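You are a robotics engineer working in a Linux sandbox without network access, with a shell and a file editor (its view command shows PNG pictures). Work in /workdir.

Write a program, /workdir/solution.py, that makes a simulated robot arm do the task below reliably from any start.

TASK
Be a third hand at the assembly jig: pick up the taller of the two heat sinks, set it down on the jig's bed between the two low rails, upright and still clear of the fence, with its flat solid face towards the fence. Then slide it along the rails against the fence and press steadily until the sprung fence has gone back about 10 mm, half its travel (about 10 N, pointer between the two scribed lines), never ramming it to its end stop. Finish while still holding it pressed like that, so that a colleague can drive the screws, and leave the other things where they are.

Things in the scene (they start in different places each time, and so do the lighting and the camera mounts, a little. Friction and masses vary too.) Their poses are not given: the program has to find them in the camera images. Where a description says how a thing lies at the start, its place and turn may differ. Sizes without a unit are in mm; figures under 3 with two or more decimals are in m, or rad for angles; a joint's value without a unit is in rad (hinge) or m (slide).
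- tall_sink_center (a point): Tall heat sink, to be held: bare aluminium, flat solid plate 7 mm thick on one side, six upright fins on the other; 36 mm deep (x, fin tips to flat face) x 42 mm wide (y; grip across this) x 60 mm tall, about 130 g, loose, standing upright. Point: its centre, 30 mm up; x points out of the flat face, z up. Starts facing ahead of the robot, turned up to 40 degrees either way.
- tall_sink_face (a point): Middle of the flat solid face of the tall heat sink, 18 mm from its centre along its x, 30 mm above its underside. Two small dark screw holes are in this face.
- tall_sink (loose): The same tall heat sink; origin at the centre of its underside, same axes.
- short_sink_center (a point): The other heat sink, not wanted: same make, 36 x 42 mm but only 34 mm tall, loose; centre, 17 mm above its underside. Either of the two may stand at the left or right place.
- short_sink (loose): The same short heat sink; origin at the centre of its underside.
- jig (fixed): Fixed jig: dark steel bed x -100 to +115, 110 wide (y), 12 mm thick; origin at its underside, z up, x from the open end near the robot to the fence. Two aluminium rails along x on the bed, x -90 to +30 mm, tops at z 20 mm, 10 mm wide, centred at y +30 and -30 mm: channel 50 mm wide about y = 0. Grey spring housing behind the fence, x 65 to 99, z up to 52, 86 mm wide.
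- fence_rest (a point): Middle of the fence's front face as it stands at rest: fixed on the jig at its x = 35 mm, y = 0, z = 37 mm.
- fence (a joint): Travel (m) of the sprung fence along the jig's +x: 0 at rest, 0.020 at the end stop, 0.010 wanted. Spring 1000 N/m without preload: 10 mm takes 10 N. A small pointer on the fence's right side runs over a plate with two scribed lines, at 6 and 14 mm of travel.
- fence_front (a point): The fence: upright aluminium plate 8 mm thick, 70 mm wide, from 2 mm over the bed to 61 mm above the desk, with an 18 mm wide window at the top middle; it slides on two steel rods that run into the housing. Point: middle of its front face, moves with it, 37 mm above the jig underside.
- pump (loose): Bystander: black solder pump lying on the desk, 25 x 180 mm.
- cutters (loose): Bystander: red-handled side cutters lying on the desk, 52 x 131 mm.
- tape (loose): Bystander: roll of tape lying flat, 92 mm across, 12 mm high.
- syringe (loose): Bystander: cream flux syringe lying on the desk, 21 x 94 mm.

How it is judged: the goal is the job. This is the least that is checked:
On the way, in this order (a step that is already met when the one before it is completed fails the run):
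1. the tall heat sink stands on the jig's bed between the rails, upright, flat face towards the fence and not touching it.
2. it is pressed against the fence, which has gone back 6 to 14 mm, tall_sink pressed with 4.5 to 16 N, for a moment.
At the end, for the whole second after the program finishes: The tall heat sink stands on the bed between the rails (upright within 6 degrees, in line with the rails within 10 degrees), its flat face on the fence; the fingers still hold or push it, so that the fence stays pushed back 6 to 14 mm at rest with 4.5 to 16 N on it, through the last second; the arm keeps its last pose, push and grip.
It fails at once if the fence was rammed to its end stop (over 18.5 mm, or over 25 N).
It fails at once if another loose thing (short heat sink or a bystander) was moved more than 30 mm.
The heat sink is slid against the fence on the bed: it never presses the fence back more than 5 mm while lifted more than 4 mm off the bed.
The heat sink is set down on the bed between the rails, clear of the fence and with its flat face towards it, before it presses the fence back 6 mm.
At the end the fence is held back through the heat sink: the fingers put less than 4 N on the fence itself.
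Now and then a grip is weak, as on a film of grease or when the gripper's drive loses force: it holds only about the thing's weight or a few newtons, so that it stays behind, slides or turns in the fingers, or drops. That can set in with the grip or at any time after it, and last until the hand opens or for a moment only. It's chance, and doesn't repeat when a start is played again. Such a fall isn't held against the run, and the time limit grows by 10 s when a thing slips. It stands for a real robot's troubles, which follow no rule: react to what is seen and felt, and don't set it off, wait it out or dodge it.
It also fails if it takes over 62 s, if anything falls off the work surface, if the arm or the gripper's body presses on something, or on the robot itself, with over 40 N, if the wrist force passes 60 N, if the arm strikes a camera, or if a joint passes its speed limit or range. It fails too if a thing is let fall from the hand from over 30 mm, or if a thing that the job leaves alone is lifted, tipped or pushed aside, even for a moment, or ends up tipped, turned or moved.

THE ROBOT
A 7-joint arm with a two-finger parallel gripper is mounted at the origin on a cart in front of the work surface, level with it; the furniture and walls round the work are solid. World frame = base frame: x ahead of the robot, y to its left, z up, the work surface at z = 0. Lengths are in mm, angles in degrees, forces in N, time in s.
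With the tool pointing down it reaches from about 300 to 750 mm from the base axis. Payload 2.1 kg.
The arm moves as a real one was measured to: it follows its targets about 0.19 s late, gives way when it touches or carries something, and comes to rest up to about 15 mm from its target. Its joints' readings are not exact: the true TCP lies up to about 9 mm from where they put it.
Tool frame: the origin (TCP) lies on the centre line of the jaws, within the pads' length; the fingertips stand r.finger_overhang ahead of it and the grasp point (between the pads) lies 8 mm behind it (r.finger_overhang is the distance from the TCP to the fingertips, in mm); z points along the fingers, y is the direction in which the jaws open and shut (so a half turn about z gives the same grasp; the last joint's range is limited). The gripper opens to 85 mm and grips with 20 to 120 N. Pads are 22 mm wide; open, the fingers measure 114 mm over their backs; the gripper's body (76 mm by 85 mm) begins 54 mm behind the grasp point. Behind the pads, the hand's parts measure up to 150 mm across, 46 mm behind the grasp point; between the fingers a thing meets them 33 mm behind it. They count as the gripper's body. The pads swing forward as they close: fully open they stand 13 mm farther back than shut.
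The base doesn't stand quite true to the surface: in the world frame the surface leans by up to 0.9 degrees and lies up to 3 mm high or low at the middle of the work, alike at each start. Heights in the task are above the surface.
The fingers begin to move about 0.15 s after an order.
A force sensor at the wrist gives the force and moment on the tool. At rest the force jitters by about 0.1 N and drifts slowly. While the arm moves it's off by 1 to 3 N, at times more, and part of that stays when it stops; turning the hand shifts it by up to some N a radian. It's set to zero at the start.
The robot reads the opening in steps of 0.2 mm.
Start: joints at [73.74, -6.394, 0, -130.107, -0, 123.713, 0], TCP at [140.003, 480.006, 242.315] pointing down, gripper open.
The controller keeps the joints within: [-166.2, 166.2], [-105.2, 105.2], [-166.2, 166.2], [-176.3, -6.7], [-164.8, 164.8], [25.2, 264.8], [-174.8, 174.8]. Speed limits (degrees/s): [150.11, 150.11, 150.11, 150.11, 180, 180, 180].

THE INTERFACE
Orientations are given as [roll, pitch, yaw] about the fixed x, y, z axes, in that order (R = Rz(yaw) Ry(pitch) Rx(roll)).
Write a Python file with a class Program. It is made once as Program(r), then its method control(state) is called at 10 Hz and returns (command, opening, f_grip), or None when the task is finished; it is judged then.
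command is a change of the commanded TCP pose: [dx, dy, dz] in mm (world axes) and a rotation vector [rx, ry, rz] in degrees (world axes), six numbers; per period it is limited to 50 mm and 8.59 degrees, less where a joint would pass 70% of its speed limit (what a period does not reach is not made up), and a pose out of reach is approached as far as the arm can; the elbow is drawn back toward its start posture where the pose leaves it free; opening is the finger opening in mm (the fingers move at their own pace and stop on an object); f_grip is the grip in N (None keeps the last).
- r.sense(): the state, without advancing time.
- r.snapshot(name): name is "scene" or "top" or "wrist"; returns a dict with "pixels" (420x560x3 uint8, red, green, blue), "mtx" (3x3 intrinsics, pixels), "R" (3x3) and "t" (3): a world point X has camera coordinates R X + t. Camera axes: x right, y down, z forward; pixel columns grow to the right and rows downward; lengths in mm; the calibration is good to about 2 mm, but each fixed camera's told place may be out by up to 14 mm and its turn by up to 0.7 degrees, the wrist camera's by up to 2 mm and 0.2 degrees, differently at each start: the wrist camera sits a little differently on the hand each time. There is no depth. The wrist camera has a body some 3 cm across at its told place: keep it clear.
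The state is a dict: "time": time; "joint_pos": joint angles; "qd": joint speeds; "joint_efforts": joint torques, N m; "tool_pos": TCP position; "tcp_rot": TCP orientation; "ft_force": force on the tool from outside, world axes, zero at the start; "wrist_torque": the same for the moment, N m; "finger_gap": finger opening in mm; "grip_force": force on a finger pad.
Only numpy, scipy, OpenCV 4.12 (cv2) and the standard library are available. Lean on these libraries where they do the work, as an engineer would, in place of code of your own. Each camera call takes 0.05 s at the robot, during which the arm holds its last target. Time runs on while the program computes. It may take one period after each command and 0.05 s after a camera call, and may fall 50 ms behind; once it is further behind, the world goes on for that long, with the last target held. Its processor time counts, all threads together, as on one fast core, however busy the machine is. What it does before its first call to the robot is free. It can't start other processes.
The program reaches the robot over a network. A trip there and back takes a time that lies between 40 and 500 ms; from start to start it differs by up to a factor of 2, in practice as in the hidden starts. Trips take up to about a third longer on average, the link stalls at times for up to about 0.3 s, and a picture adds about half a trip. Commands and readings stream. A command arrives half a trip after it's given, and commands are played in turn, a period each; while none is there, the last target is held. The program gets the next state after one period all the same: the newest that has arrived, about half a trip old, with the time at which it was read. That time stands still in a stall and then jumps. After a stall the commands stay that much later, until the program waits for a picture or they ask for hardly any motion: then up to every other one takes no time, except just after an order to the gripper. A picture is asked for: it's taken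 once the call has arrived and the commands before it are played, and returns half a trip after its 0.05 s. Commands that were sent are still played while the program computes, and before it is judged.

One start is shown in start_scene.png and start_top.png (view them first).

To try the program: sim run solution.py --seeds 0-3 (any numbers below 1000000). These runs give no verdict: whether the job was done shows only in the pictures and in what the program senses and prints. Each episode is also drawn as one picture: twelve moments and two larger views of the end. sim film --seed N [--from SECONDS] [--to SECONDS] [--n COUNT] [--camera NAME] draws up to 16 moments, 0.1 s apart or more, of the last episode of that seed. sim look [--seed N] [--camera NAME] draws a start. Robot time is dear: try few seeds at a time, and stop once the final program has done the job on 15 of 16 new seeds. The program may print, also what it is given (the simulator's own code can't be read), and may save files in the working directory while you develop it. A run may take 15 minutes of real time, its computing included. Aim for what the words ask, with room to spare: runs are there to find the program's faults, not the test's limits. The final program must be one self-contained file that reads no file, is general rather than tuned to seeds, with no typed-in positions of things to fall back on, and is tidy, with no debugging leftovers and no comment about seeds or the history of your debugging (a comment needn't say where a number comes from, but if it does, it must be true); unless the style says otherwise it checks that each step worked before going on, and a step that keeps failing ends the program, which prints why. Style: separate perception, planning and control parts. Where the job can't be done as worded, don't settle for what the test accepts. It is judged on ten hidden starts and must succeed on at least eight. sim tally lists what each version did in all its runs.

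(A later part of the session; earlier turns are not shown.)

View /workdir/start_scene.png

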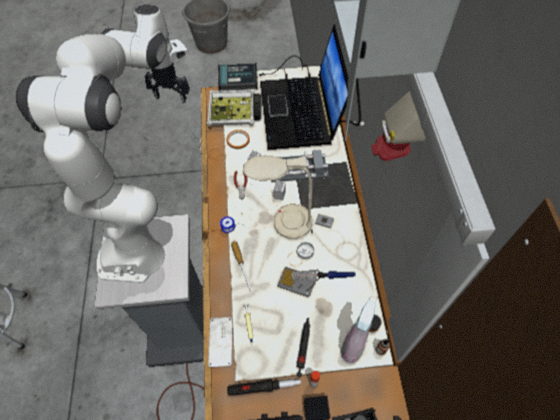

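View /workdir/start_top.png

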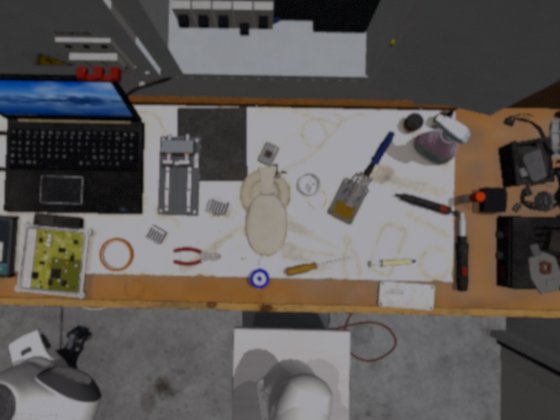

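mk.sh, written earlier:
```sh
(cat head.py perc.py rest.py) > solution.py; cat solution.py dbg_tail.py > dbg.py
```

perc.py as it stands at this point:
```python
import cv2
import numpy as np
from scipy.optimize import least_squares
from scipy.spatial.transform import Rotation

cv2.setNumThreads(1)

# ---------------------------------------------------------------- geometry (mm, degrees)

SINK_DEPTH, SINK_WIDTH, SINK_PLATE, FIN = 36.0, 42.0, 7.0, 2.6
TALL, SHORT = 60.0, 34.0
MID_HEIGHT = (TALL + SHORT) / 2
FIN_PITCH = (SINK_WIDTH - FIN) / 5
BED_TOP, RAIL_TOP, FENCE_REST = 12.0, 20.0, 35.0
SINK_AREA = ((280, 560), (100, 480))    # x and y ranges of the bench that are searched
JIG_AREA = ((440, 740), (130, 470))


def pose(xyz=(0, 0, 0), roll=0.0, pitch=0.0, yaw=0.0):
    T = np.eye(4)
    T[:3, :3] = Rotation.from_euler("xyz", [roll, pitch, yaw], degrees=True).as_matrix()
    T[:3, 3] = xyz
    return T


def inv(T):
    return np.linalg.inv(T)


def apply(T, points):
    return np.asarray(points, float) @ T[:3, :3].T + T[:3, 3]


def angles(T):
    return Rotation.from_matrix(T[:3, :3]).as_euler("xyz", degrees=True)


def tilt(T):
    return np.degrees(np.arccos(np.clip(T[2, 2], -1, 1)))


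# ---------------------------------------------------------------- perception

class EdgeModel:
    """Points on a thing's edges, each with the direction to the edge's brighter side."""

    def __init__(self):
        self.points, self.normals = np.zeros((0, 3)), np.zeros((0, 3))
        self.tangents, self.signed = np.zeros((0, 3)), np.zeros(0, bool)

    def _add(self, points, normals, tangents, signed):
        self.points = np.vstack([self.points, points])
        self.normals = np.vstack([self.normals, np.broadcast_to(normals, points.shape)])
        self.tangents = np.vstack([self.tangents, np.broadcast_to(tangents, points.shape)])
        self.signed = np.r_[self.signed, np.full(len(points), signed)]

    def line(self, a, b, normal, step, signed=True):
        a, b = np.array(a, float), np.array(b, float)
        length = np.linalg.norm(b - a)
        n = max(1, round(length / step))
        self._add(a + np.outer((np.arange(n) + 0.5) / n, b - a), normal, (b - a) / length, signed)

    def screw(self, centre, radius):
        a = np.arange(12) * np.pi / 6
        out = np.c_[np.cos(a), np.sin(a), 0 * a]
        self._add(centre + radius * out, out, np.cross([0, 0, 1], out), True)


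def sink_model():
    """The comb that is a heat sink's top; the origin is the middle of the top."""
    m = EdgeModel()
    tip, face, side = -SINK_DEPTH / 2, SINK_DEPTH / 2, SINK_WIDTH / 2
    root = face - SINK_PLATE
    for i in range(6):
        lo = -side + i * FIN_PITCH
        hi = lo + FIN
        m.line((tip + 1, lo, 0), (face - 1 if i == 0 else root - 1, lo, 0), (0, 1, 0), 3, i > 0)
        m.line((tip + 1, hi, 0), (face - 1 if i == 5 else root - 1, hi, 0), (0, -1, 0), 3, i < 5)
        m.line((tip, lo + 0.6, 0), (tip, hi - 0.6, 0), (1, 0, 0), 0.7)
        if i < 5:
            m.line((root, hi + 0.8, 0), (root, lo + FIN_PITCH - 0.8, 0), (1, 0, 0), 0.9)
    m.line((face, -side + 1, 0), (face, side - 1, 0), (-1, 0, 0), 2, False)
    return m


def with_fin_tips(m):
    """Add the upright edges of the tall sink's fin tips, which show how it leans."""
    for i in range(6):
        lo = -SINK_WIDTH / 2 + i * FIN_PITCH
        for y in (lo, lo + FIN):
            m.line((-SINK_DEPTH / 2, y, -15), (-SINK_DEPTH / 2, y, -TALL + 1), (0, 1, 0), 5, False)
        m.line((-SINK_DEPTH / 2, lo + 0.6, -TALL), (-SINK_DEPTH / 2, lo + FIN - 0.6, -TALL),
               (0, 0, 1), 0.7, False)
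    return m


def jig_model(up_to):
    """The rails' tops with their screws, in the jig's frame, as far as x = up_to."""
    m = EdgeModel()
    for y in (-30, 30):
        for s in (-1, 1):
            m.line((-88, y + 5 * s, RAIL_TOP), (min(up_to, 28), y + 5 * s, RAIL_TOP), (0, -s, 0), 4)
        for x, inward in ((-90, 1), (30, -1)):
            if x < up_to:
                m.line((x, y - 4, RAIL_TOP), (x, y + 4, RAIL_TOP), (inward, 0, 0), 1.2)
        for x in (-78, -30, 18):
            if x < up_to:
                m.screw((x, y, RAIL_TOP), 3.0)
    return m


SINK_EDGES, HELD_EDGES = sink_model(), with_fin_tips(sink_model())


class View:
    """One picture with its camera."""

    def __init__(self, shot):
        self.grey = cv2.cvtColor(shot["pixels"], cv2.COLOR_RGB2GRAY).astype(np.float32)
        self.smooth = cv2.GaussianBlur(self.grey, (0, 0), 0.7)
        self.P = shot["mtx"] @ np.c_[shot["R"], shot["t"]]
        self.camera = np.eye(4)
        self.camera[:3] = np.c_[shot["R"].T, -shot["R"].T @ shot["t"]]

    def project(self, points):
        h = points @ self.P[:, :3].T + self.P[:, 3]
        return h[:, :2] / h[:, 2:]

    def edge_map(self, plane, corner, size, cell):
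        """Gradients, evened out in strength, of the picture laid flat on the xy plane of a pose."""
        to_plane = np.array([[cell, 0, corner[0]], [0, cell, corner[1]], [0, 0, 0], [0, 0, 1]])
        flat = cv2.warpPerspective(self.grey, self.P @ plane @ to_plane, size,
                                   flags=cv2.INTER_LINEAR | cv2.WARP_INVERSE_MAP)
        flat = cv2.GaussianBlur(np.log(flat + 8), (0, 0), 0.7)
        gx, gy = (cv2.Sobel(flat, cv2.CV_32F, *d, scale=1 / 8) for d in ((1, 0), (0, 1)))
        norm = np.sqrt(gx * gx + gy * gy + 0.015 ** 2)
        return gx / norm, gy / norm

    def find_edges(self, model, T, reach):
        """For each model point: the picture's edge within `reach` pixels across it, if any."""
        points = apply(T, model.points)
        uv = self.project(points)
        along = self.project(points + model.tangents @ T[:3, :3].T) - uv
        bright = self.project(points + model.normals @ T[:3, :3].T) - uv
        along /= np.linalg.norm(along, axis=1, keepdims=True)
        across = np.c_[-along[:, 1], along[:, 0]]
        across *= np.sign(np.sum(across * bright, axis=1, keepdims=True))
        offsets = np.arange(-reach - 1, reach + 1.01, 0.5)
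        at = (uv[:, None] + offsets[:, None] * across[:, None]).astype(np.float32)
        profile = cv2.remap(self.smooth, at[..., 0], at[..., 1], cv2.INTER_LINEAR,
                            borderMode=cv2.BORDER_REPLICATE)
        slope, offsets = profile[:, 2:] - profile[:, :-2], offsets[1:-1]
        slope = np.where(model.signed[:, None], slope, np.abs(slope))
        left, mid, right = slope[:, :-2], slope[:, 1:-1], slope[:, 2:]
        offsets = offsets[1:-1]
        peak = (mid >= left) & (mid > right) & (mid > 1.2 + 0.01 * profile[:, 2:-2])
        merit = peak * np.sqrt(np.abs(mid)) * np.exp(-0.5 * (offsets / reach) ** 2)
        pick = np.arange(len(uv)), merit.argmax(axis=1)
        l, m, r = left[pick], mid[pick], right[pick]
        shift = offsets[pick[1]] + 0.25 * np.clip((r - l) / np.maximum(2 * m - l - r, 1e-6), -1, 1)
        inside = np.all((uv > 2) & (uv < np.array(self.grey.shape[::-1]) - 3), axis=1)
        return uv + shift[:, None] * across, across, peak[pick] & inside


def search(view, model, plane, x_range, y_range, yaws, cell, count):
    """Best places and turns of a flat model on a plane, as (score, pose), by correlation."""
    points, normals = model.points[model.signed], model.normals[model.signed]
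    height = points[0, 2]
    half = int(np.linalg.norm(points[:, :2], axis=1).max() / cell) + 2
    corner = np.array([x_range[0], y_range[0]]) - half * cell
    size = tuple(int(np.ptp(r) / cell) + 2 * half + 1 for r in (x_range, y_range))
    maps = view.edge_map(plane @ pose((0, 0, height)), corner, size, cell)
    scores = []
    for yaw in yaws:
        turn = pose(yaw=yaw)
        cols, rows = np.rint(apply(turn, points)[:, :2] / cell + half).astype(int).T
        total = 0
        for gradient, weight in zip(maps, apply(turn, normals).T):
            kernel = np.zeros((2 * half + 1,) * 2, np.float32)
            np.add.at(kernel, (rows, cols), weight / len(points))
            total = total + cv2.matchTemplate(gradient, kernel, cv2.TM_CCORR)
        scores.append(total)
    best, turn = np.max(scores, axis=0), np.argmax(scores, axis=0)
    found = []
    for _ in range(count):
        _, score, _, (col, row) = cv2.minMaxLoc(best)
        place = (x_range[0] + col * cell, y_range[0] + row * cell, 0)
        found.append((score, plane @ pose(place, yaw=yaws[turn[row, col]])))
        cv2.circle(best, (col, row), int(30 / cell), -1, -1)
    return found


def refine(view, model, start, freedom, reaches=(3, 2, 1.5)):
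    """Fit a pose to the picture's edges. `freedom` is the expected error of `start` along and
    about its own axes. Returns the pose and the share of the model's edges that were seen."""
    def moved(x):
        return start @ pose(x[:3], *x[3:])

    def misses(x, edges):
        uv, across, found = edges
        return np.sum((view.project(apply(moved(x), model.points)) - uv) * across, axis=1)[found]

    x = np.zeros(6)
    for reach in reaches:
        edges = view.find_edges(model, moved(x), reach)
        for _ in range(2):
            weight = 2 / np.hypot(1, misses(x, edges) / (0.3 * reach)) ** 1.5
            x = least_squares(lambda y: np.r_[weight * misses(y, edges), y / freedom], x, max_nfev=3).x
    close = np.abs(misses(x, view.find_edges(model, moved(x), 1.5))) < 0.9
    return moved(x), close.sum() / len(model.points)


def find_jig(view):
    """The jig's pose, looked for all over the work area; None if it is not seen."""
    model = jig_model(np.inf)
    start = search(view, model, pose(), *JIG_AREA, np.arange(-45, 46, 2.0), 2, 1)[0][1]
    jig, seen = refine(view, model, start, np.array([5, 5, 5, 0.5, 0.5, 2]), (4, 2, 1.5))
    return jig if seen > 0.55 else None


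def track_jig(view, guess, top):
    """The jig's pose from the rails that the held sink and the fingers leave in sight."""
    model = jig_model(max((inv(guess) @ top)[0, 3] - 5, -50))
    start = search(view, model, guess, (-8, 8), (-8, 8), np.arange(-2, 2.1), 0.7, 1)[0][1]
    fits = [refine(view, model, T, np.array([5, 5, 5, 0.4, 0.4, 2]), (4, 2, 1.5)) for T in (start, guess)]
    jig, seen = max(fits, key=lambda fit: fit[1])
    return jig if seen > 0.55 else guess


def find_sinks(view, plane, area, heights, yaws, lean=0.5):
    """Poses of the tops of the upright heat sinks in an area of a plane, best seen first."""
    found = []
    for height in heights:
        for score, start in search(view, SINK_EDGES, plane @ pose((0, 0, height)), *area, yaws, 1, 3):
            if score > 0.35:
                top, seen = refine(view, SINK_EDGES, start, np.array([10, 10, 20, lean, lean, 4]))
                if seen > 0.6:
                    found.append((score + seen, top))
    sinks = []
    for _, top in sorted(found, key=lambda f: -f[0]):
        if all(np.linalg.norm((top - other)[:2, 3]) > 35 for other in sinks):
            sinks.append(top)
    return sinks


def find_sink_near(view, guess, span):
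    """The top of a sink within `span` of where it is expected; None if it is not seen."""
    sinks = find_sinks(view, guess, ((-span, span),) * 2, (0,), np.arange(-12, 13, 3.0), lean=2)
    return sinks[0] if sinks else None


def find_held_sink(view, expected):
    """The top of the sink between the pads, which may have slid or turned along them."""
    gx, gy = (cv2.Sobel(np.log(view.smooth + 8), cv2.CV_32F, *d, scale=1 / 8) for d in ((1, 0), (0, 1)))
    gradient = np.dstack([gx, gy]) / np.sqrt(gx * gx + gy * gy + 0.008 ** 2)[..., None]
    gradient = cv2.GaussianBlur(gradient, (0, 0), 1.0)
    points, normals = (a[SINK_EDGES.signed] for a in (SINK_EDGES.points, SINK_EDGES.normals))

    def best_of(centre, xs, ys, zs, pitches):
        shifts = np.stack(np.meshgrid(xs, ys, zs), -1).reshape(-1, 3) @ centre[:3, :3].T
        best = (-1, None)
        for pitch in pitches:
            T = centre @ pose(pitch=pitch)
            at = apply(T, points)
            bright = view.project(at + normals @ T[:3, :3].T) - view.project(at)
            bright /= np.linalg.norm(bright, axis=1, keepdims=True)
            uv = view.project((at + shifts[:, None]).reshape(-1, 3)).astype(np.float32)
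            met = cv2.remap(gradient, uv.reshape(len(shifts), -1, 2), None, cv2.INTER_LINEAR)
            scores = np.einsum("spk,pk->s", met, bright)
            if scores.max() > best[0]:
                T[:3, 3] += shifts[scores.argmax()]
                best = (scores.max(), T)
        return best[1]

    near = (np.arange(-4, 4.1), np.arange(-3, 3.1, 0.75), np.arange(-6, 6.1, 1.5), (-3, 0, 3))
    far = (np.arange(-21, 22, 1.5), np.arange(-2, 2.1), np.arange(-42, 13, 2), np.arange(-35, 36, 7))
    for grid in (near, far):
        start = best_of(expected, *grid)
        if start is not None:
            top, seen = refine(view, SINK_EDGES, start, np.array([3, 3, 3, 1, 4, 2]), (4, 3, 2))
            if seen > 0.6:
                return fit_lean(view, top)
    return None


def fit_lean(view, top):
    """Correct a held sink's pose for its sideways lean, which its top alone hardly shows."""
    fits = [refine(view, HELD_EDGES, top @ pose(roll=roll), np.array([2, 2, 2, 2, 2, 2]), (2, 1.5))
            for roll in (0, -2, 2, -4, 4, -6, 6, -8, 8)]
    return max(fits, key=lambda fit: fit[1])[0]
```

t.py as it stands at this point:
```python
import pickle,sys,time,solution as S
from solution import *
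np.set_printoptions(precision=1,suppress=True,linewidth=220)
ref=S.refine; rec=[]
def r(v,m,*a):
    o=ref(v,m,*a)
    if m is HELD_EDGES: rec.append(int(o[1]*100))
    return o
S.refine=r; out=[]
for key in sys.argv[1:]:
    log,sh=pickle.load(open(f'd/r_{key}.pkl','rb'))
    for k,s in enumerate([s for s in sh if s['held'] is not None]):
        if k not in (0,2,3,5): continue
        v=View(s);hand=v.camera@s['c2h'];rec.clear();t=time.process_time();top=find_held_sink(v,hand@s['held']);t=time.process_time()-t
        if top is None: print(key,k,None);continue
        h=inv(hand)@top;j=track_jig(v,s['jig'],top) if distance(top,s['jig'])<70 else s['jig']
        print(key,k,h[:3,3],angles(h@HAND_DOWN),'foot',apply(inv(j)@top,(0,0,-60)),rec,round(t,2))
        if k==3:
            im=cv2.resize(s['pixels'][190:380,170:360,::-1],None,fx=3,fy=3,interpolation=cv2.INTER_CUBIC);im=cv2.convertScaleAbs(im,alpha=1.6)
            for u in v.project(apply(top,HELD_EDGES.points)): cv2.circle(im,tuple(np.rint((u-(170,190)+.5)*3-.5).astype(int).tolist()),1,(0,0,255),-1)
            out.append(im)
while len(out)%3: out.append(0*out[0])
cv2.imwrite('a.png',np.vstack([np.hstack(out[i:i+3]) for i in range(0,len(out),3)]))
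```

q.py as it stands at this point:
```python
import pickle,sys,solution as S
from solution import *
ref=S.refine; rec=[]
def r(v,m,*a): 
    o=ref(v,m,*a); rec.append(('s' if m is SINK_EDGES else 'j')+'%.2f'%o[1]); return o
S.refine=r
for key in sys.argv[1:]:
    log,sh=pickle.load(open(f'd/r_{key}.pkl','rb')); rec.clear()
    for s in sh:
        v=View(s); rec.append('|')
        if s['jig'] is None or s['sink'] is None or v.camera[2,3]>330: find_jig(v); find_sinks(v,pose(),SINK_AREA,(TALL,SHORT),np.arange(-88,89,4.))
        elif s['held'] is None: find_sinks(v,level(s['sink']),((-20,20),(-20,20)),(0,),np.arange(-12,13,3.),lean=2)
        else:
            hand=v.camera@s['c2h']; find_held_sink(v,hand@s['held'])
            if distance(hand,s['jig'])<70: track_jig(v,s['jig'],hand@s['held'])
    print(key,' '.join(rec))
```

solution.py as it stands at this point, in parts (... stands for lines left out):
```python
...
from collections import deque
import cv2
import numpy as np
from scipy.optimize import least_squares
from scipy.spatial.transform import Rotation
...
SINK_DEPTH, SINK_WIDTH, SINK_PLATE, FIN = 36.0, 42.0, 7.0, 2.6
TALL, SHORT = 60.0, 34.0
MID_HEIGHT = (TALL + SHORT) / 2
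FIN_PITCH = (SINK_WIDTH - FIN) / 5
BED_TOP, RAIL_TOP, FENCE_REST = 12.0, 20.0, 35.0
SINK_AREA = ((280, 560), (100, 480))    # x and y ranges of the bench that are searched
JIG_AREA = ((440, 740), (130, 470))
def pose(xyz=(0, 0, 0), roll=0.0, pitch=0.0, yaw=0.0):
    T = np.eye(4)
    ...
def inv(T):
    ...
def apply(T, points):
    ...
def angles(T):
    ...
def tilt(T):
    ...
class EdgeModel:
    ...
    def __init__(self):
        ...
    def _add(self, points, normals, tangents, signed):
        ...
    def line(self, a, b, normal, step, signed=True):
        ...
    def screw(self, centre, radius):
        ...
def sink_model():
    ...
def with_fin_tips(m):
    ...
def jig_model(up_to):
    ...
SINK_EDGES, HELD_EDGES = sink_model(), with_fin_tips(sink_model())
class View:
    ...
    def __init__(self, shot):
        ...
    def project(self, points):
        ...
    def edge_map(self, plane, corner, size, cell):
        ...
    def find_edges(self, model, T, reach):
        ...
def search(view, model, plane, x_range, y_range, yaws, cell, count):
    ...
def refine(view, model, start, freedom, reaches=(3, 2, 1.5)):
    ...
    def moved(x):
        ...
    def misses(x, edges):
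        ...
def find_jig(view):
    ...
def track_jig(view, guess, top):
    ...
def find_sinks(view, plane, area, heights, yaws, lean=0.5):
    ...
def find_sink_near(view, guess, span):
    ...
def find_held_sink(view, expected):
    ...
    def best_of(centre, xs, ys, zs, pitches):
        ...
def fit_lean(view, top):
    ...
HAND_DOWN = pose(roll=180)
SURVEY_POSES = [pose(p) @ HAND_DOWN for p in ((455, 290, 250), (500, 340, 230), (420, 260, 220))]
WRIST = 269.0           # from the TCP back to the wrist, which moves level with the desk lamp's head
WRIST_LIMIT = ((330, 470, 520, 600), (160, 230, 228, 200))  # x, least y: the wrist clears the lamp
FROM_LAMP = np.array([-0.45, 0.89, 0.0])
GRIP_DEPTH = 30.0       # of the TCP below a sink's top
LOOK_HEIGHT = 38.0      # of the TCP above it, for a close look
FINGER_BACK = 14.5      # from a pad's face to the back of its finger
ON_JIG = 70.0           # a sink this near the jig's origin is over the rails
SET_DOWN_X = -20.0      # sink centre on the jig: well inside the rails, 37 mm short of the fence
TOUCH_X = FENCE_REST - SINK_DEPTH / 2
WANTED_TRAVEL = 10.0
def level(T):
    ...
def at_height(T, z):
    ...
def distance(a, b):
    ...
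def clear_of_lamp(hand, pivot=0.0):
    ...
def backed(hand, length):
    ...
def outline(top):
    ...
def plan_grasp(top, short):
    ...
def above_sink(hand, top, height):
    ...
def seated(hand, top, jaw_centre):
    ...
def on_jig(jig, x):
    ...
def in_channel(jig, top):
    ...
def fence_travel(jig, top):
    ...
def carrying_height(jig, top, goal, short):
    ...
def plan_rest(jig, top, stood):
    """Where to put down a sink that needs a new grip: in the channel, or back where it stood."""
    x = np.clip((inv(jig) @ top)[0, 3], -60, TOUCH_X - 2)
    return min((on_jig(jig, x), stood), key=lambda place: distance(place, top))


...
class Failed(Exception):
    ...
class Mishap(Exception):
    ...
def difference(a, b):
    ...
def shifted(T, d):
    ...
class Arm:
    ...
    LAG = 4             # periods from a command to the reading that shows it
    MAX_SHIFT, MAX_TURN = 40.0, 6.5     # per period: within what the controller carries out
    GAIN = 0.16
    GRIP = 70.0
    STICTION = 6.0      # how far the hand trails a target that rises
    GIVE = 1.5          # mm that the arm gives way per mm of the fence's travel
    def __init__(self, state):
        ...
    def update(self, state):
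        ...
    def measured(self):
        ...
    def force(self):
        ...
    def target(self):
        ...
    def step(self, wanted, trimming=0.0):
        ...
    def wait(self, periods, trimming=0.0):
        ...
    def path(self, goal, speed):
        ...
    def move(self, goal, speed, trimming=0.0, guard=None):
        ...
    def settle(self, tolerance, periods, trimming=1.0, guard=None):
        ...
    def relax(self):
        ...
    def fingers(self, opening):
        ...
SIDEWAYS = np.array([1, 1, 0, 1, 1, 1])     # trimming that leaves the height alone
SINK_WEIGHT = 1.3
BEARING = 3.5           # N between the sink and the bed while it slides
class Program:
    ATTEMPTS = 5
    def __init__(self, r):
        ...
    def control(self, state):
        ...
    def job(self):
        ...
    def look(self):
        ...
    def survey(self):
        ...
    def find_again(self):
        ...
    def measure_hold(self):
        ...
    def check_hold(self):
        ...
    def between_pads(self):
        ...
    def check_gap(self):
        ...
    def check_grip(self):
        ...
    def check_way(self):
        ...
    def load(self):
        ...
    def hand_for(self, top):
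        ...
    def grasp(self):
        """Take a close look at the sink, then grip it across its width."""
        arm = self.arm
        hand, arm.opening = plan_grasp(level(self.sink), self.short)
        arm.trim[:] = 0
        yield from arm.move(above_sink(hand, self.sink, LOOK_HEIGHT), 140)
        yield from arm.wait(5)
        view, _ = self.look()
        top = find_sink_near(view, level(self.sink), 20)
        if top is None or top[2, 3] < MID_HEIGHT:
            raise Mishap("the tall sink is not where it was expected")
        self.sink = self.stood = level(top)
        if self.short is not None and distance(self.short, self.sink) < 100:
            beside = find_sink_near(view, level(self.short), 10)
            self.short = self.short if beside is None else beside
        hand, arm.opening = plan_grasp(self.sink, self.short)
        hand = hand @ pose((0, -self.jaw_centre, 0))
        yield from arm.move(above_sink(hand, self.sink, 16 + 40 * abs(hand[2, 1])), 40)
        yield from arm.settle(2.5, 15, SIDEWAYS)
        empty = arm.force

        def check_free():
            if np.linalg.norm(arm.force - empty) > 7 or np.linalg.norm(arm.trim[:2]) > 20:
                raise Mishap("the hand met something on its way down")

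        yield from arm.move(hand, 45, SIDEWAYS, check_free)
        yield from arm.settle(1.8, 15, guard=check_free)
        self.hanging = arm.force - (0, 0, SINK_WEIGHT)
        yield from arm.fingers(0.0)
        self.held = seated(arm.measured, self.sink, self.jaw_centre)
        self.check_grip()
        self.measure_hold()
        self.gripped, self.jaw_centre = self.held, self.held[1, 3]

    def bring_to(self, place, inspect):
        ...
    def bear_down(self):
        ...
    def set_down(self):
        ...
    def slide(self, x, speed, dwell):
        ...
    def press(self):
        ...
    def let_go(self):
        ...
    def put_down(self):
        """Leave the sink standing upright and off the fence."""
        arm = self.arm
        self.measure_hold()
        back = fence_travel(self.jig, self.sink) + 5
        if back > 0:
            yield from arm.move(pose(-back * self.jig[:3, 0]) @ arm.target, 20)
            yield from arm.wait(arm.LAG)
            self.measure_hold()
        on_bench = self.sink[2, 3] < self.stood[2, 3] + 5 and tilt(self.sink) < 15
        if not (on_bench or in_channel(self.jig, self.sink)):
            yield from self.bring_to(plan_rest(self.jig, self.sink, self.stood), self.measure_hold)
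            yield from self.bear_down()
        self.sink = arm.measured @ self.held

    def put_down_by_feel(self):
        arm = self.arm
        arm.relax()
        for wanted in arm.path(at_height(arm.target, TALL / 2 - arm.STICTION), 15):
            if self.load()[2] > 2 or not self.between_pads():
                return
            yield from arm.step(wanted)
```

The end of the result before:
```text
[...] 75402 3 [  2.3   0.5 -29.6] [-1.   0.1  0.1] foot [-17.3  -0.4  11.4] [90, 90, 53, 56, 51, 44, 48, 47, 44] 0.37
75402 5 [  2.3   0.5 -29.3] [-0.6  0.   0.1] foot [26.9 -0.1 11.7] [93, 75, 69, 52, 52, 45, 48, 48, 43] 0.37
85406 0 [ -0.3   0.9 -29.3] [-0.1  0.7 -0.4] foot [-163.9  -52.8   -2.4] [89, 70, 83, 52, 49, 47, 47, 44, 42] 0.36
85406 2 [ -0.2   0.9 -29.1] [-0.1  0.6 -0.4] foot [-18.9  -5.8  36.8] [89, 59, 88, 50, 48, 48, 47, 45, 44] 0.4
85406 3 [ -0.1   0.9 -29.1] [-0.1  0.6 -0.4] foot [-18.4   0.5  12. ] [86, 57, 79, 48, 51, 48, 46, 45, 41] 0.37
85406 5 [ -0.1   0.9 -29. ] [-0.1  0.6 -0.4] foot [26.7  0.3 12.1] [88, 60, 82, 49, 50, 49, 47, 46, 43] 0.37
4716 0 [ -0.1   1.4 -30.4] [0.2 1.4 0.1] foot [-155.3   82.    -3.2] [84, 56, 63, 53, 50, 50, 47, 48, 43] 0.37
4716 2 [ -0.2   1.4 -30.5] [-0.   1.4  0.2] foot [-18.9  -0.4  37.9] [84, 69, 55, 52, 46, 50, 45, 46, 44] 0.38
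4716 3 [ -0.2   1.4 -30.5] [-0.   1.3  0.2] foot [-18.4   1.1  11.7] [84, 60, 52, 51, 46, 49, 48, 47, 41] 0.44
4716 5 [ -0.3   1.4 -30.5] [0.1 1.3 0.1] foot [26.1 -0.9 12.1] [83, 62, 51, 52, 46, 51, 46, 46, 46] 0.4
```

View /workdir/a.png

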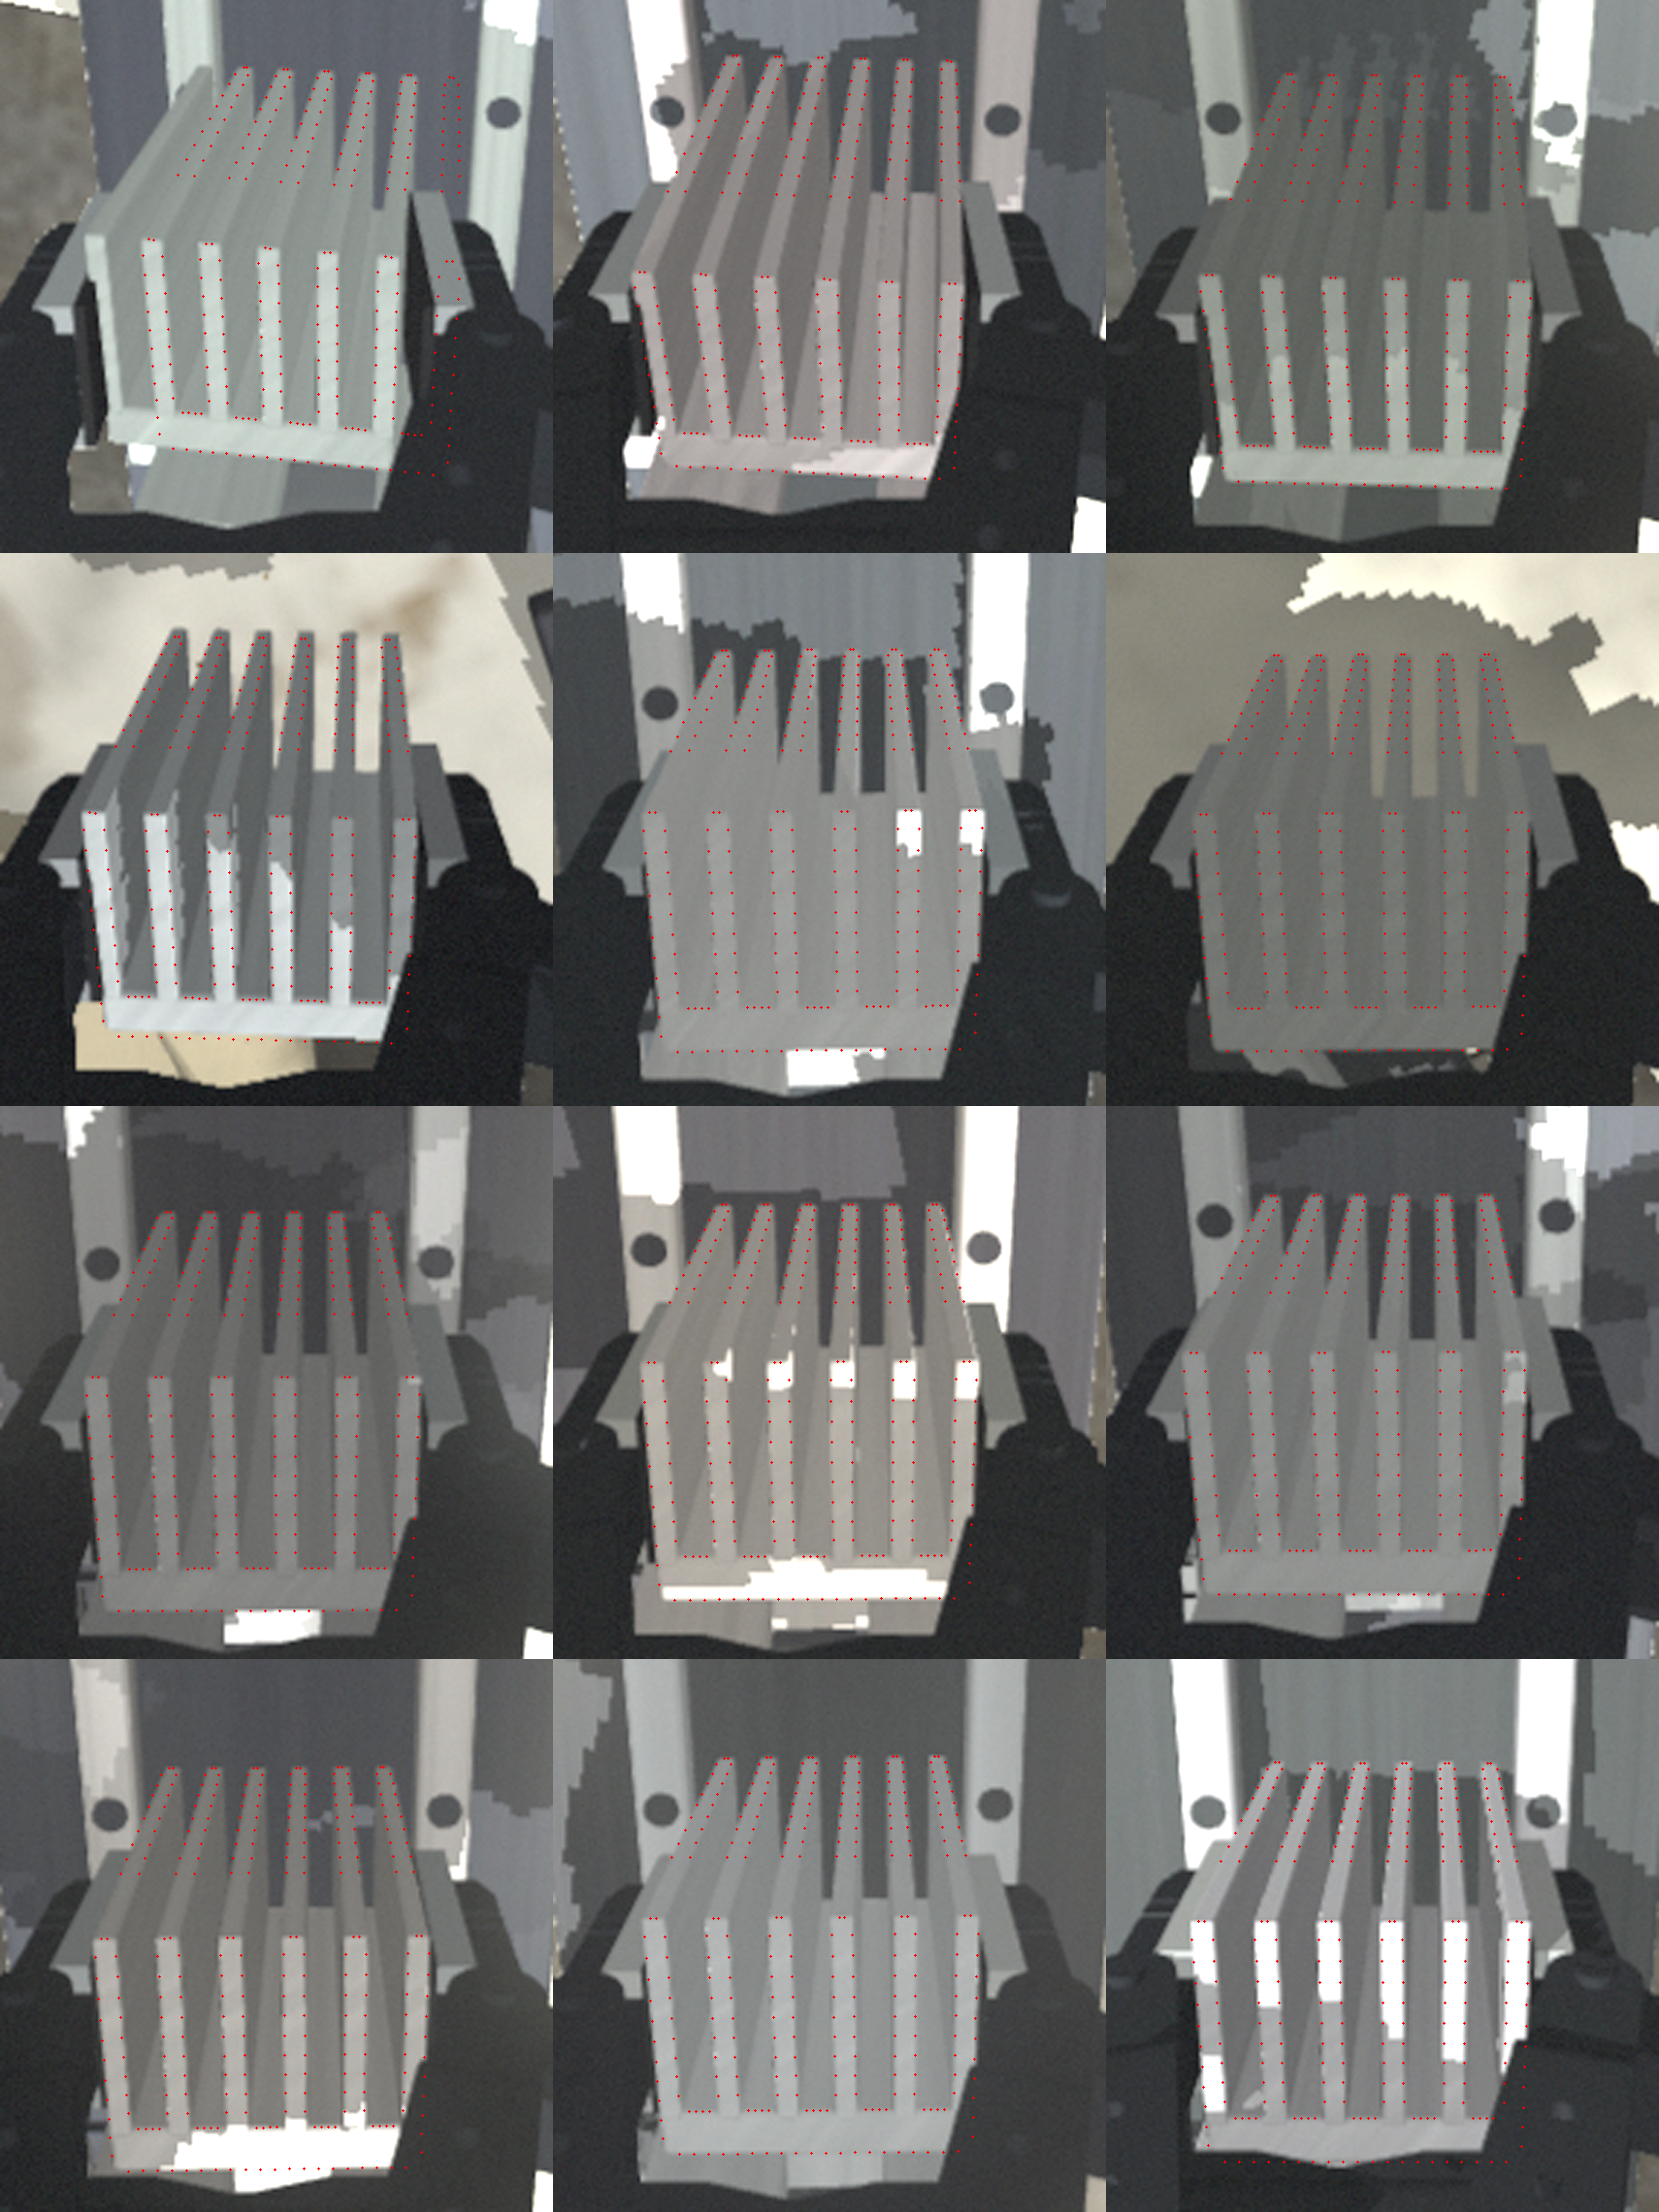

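```bash
cd /workdir; python3 - <<'E'
s=open('perc.py').read()
def rep(a,b,n=1):
    global s
    assert s.count(a)==n,(a,s.count(a))
    s=s.replace(a,b)
a=s.index("def with_fin_tips");b=s.index("def jig_model");s=s[:a]+s[b:]
rep("SINK_EDGES, HELD_EDGES = sink_model(), with_fin_tips(sink_model())","SINK_EDGES = sink_model()")
a=s.index("    near = (")
s=s[:a]+'''    near = (np.arange(-5, 5.1), np.arange(-6, 6.1, 0.75), np.arange(-6, 6.1, 1.5), (-3, 0, 3))
    far = (np.arange(-21, 22, 1.5), np.arange(-3, 3.1, 1.5), np.arange(-42, 13, 2), np.arange(-35, 36, 7))
    for grid in (near, far):
        start = best_of(expected, *grid)
        if start is None:
            continue
        top, seen = refine(view, SINK_EDGES, start, np.array([3, 3, 3, 3, 4, 2]), (4, 3, 2))
        # A comb also matches one fin to either side, but less well.
        rivals = [refine(view, SINK_EDGES, top @ pose((0, y, 0)), np.full(6, 2.0), (3, 2))
                  for y in (-FIN_PITCH, FIN_PITCH)]
        top, seen = max([(top, seen)] + rivals, key=lambda fit: fit[1])
        if seen > 0.6:
            return top
    return None
'''
open('perc.py','w').write(s)
s=open('rest.py').read()
rep("self.gripped, self.jaw_centre = self.held, self.held[1, 3]","self.gripped, self.jaw_centre = self.held, apply(self.held, (0, 0, -GRIP_DEPTH / 2))[1]")
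rep('''    """Where to put down a sink that needs a new grip: in the channel, or back where it stood."""''','''    """Places for a sink that needs a new grip, nearer first: the channel and where it stood."""''')
rep("return min((on_jig(jig, x), stood), key","return sorted((on_jig(jig, x), stood), key")
a=s.index("        if not (on_bench or");b=s.index("    def put_down_by_feel")
s=s[:a]+'''        if on_bench or in_channel(self.jig, self.sink):
            return
        for place in plan_rest(self.jig, self.sink, self.stood):
            yield from self.bring_to(place, self.measure_hold)
            yield from self.bear_down()
            self.sink = arm.measured @ self.held
            if self.sink[2, 3] < place[2, 3] + 5:
                return

'''+s[b:]
open('rest.py','w').write(s)
s=open('t.py').read()
s=s.replace("if m is HELD_EDGES","if m is SINK_EDGES").replace("HELD_EDGES","SINK_EDGES")
open('t.py','w').write(s)
E
sh mk.sh; python3 t.py 47908 23189 47961 20178 59237 67094 4716;  sim run dbg.py --seeds 127,104,112,128 | grep -v "drawn\|printed" | cut -c1-190
```

```text
47908 0 [  1.4   4.  -21.7] [ 7.6 -4.1 -0.1] foot [-182.9  -87.1   -0.6] [90, 76, 78] 0.3
47908 2 [  1.2   4.  -21.7] [ 7.6 -4.  -0.3] foot [-18.8 -13.7  35.3] [79, 92, 64] 0.43
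47908 3 [  1.2   4.  -21.8] [ 7.8 -4.4 -0.3] foot [-18.4  -7.2  19.3] [79, 93, 62] 0.38
23189 0 [  2.7   3.  -25.6] [ 3.3 -9.8 -0.1] foot [-165.  -192.3   -2. ] [91, 79, 79] 0.37
23189 2 [  2.6   3.  -25.6] [ 3.6 -9.8 -0.2] foot [-17.6  -5.1  35.6] [90, 79, 78] 0.35
23189 3 [  2.5   2.9 -25.6] [ 3.8 -9.8 -0.2] foot [-18.6   0.9  10.9] [92, 81, 78] 0.34
23189 5 [  2.4   2.9 -25.6] [ 3.4 -9.6 -0.2] foot [26.8  0.7 11.1] [92, 81, 79] 0.37
47961 0 [  2.9   1.1 -26.5] [ 2.1 -6.5  0.1] foot [-147.6  -47.9   -1.2] [95, 80, 79] 0.32
47961 2 [  2.7   1.1 -26.5] [ 2.  -6.3  0. ] foot [-18.1  -6.6  34.8] [96, 81, 79] 0.35
47961 3 [  2.8   1.1 -26.5] [ 2.  -6.4  0. ] foot [-15.9   0.5  10.6] [96, 82, 79] 0.42
47961 5 [  2.6   1.  -26.6] [ 2.4 -6.  -0.1] foot [26.7  0.8 11. ] [95, 81, 76] 0.43
20178 0 [ -0.9   0.6 -30.4] [-0.4  0.7 -0.1] foot [-234.5  111.9   -1.4] [95, 79, 78] 0.44
20178 2 [ -0.9   0.6 -30.4] [-0.8  0.8 -0. ] foot [-16.2  -2.8  37.2] [96, 81, 79] 0.48
20178 3 [ -0.9   0.6 -30.4] [-0.6  0.6 -0.1] foot [-18.5   0.1  11.4] [92, 77, 76] 0.39
20178 5 [ -0.9   0.6 -30.3] [-0.9  0.5  0.1] foot [26.2 -0.3 11.3] [95, 81, 79] 0.26
59237 0 [  0.1   1.2 -30.3] [-0.7  0.9  0.1] foot [-165.5  114.9   -2. ] [92, 77, 75] 0.31
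59237 2 None
59237 3 [  0.    1.2 -29.3] [-0.4  1.1  0. ] foot [-127.4   76.9   -2.2] [88, 76, 71] 0.27
59237 5 [ -0.1   1.2 -29.3] [-0.2  0.8  0.1] foot [-18.3  -1.8  36.5] [94, 82, 78] 0.3
67094 0 [  1.4   1.9 -29.5] [-0.7  0.5 -0.2] foot [-156.5   91.3   -2.1] [93, 80, 75] 0.25
67094 2 [ 3.8  2.  -0.7] [0.  0.1 0.7] foot [-12.4  -1.3  11. ] [18, 17, 14, 88, 78, 76] 1.73
67094 3 [ -2.8   2.  -30.8] [ 0.3  0.9 -0.2] foot [-13.3  -1.4  11.6] [95, 81, 77] 0.24
67094 5 [ -2.7   2.  -30.8] [ 0.1  1.  -0.2] foot [11.4  3.9 12.3] [92, 78, 76] 0.24
4716 0 [ -0.    1.4 -30.3] [-0.   1.5  0.2] foot [-155.3   81.7   -3.2] [83, 73, 70] 0.24
4716 2 [ -0.1   1.4 -30.3] [0.1 1.6 0.1] foot [-18.5  -0.3  37.8] [83, 74, 68] 0.27
4716 3 [ -0.1   1.4 -30.2] [0.1 1.7 0.1] foot [-17.9   1.1  11.5] [82, 73, 67] 0.24
4716 5 [ -0.1   1.4 -30.2] [0.  1.6 0.1] foot [26.6 -0.9 11.9] [82, 72, 68] 0.25
seed 127: ran (30.24 s, 1.33 s of it while the program computed)
  peaks (forces smoothed over 0.04 s; joint_speed as a share of its limit): {'wrist_N': 12.6, 'joint_speed': 0.17}
    jig [587.5 274.    0.1] [-0.3 -0.4 11.7] tall [427.8 151.4  60.3] 1.0 short [408.5 301.9  36.5]
    10.8 held True [  1.4   4.  -21.6] [ 7.6 -4.1 -0.1] onjig [-182.7  -85.8   59.3] [ -1.4  -0.1 -10. ] F [-0.1 -0.4  2.8] gap 43.7 69
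    12.6 held True [  1.2   4.  -21.8] [ 7.8 -4.1 -0.3] onjig [-178.2  -84.3   93. ] [ -1.2  -0.8 -10. ] F [ 0.6 -0.2 -1.5] gap 43.7 68
    15.6 held True [  1.1   4.  -21.8] [ 7.7 -4.1 -0.3] onjig [-19.6  -5.5  94.6] [ 0.1 -0.7 -0.8] F [ 0.4 -0.1 -1.5] gap 43.7 68
    20.9 held True [  1.3   4.  -21.7] [ 7.7 -4.3 -0.2] onjig [-18.2  -0.2  70.3] [-0.   0.2 -0.3] F [-0.3 -0.5  2.5] gap 43.7 68
    23.6 held True [  1.3   4.  -21.7] [ 7.8 -4.3 -0.2] onjig [11.9  2.6 71.2] [ 0.3 -0.2  0.2] F [-0.4  0.1  2.4] gap 43.7 68
    28.4 held True [  1.1   4.  -21.7] [ 7.6 -3.9 -0.3] onjig [27.4 -0.5 70.8] [-0.4  0.5  0. ] F [-10.   -4.2   6.2] gap 43.7 68
    Holding: fence back 10.1 mm, push 10.9 N
    log 47908 tau1 (np.float64(1.5), 18.9)
seed 104: ran (29.81 s, 1.47 s of it while the program computed)
  peaks (forces smoothed over 0.04 s; joint_speed as a share of its limit): {'wrist_N': 11.02, 'joint_speed': 0.18}
    jig [564.4 244.7   1.2] [ -0.3  -0.4 -10.8] tall [395.1 168.9  57.7] -8.0 short [407.6 346.5  26.4]
    10.8 held True [  1.1   2.2 -27. ] [ 1.8 -1.3 -0.1] onjig [-156.2 -104.3   59.1] [-0.5 -0.4  3.5] F [-0.3 -0.1  0.7] gap 41.4 72
    12.7 held True [  1.1   2.2 -27. ] [ 1.9 -1.2 -0. ] onjig [-154.2 -102.9   93.1] [-0.5 -0.7  3.4] F [-0.3  0.  -0.9] gap 41.4 72
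    15.5 held True [  1.2   2.2 -26.9] [ 1.8 -1.2 -0.1] onjig [-15.9  -4.   96.5] [-0.5 -0.9  0.4] F [-0.2 -0.1 -1.2] gap 41.4 72
    20.5 held True [  1.1   2.2 -27. ] [ 1.9 -1.4 -0.1] onjig [-18.8   1.3  71.2] [-0.1  0.4 -0.3] F [-0.9 -0.4  2.8] gap 41.4 72
    23.2 held True [  1.2   2.2 -26.9] [ 1.7 -1.2 -0.1] onjig [12.8  2.3 71.8] [-0.3 -0.6  0.2] F [-0.9  0.   2.8] gap 41.4 72
    28.0 held True [  1.1   2.2 -27. ] [ 1.7 -1.2 -0.1] onjig [26.9  0.4 71.7] [-0.2  0.8  0.1] F [-10.4  -0.5   4.5] gap 41.4 72
    Holding: fence back 9.4 mm, push 9.7 N
    log 88799 tau1 (np.float64(1.6), 0.4)
seed 112: ran (30.38 s, 1.53 s of it while the program computed)
  peaks (forces smoothed over 0.04 s; joint_speed as a share of its limit): {'wrist_N': 11.01, 'joint_speed': 0.19}
    jig [597.3 296.1   0.6] [ -0.4  -0.6 -13.7] tall [398.6 202.   58.6] -20.0 short [413.6 346.5  31.2]
    11.2 held True [ -0.1   0.4 -29.5] [-0.4  0.8  0. ] onjig [-175.1 -136.2   59.5] [ 0.1 -0.2 -6.4] F [-0.6 -0.4  3.6] gap 41.4 71
    13.0 held True [ -0.2   0.4 -29.5] [-0.6  0.8  0.1] onjig [-173.4 -136.1   92.9] [ 0.1  0.  -6.7] F [ 0.  -0.2 -1.3] gap 41.4 71
    16.1 held True [ -0.2   0.4 -29.5] [-0.2  0.5  0. ] onjig [-19.4  -1.6  95.3] [ 0.8 -0.1 -1. ] F [ 0.1  0.1 -1.1] gap 41.4 71
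    21.3 held True [ -0.2   0.4 -29.5] [-0.3  0.5  0. ] onjig [-18.4   0.5  71.2] [ 0.1 -0.  -0.1] F [-0.5 -0.5  2.3] gap 41.4 71
    23.9 held True [ -0.2   0.4 -29.4] [-0.5  0.8  0. ] onjig [11.4  2.2 71.8] [ 0.  -0.5  0.1] F [-0.3  0.2  2.4] gap 41.4 71
    28.5 held True [ -0.3   0.3 -29.5] [-0.5  0.6  0.1] onjig [27.5 -0.5 71.4] [-0.4  1.5 -0.1] F [-10.3   0.5   3.9] gap 41.4 72
    Holding: fence back 9.6 mm, push 9.9 N
    log 28243 tau1 (np.float64(1.4), 0.4)
seed 128: ran (31.02 s, 1.51 s of it while the program computed)
  peaks (forces smoothed over 0.04 s; joint_speed as a share of its limit): {'wrist_N': 13.61, 'joint_speed': 0.28}
    jig [588.  250.5   0.5] [-0.2  0.1 -3. ] tall [424.8 213.4  58. ] 45.0 short [410.8 362.5  24.9]
    11.2 held True [  0.7   0.  -30.4] [-0.8 -0.2  0.1] onjig [-163.5  -43.1   58.1] [-0.5 -0.3 47.9] F [-0.4 -0.6  2.1] gap 41.4 72
    13.1 held True [  0.7   0.  -30.4] [-0.9 -0.2  0.1] onjig [-161.3  -42.3   90.7] [-0.3 -0.6 47.7] F [ 0.1  0.  -1.7] gap 41.4 72
    15.8 held True [  0.8   0.1 -30.3] [-0.9 -0.1  0.1] onjig [-17.7  -4.6  95.3] [ 0.  -0.5  0.5] F [ 0.4 -0.3 -1.8] gap 41.4 72
    21.4 held True [  0.7   0.1 -30.4] [-0.8 -0.1  0.1] onjig [-18.2  -0.1  72.5] [ 0.   0.1 -0.1] F [-0.4 -0.6  2.4] gap 41.4 72
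    24.1 held True [  0.7   0.1 -30.4] [-0.8 -0.1  0. ] onjig [16.1  1.5 72.7] [ 0.1  0.  -0.3] F [-0.5 -0.1  2.5] gap 41.4 72
    29.1 held True [  0.7   0.1 -30.3] [-0.7 -0.   0. ] onjig [28.  -0.2 72.2] [0.2 0.7 0.2] F [-11.5  -1.7   6.8] gap 41.4 72
    Holding: fence back 10.5 mm, push 11.5 N
    log 18319 tau1 (np.float64(1.3), 0.5)
4 run
```

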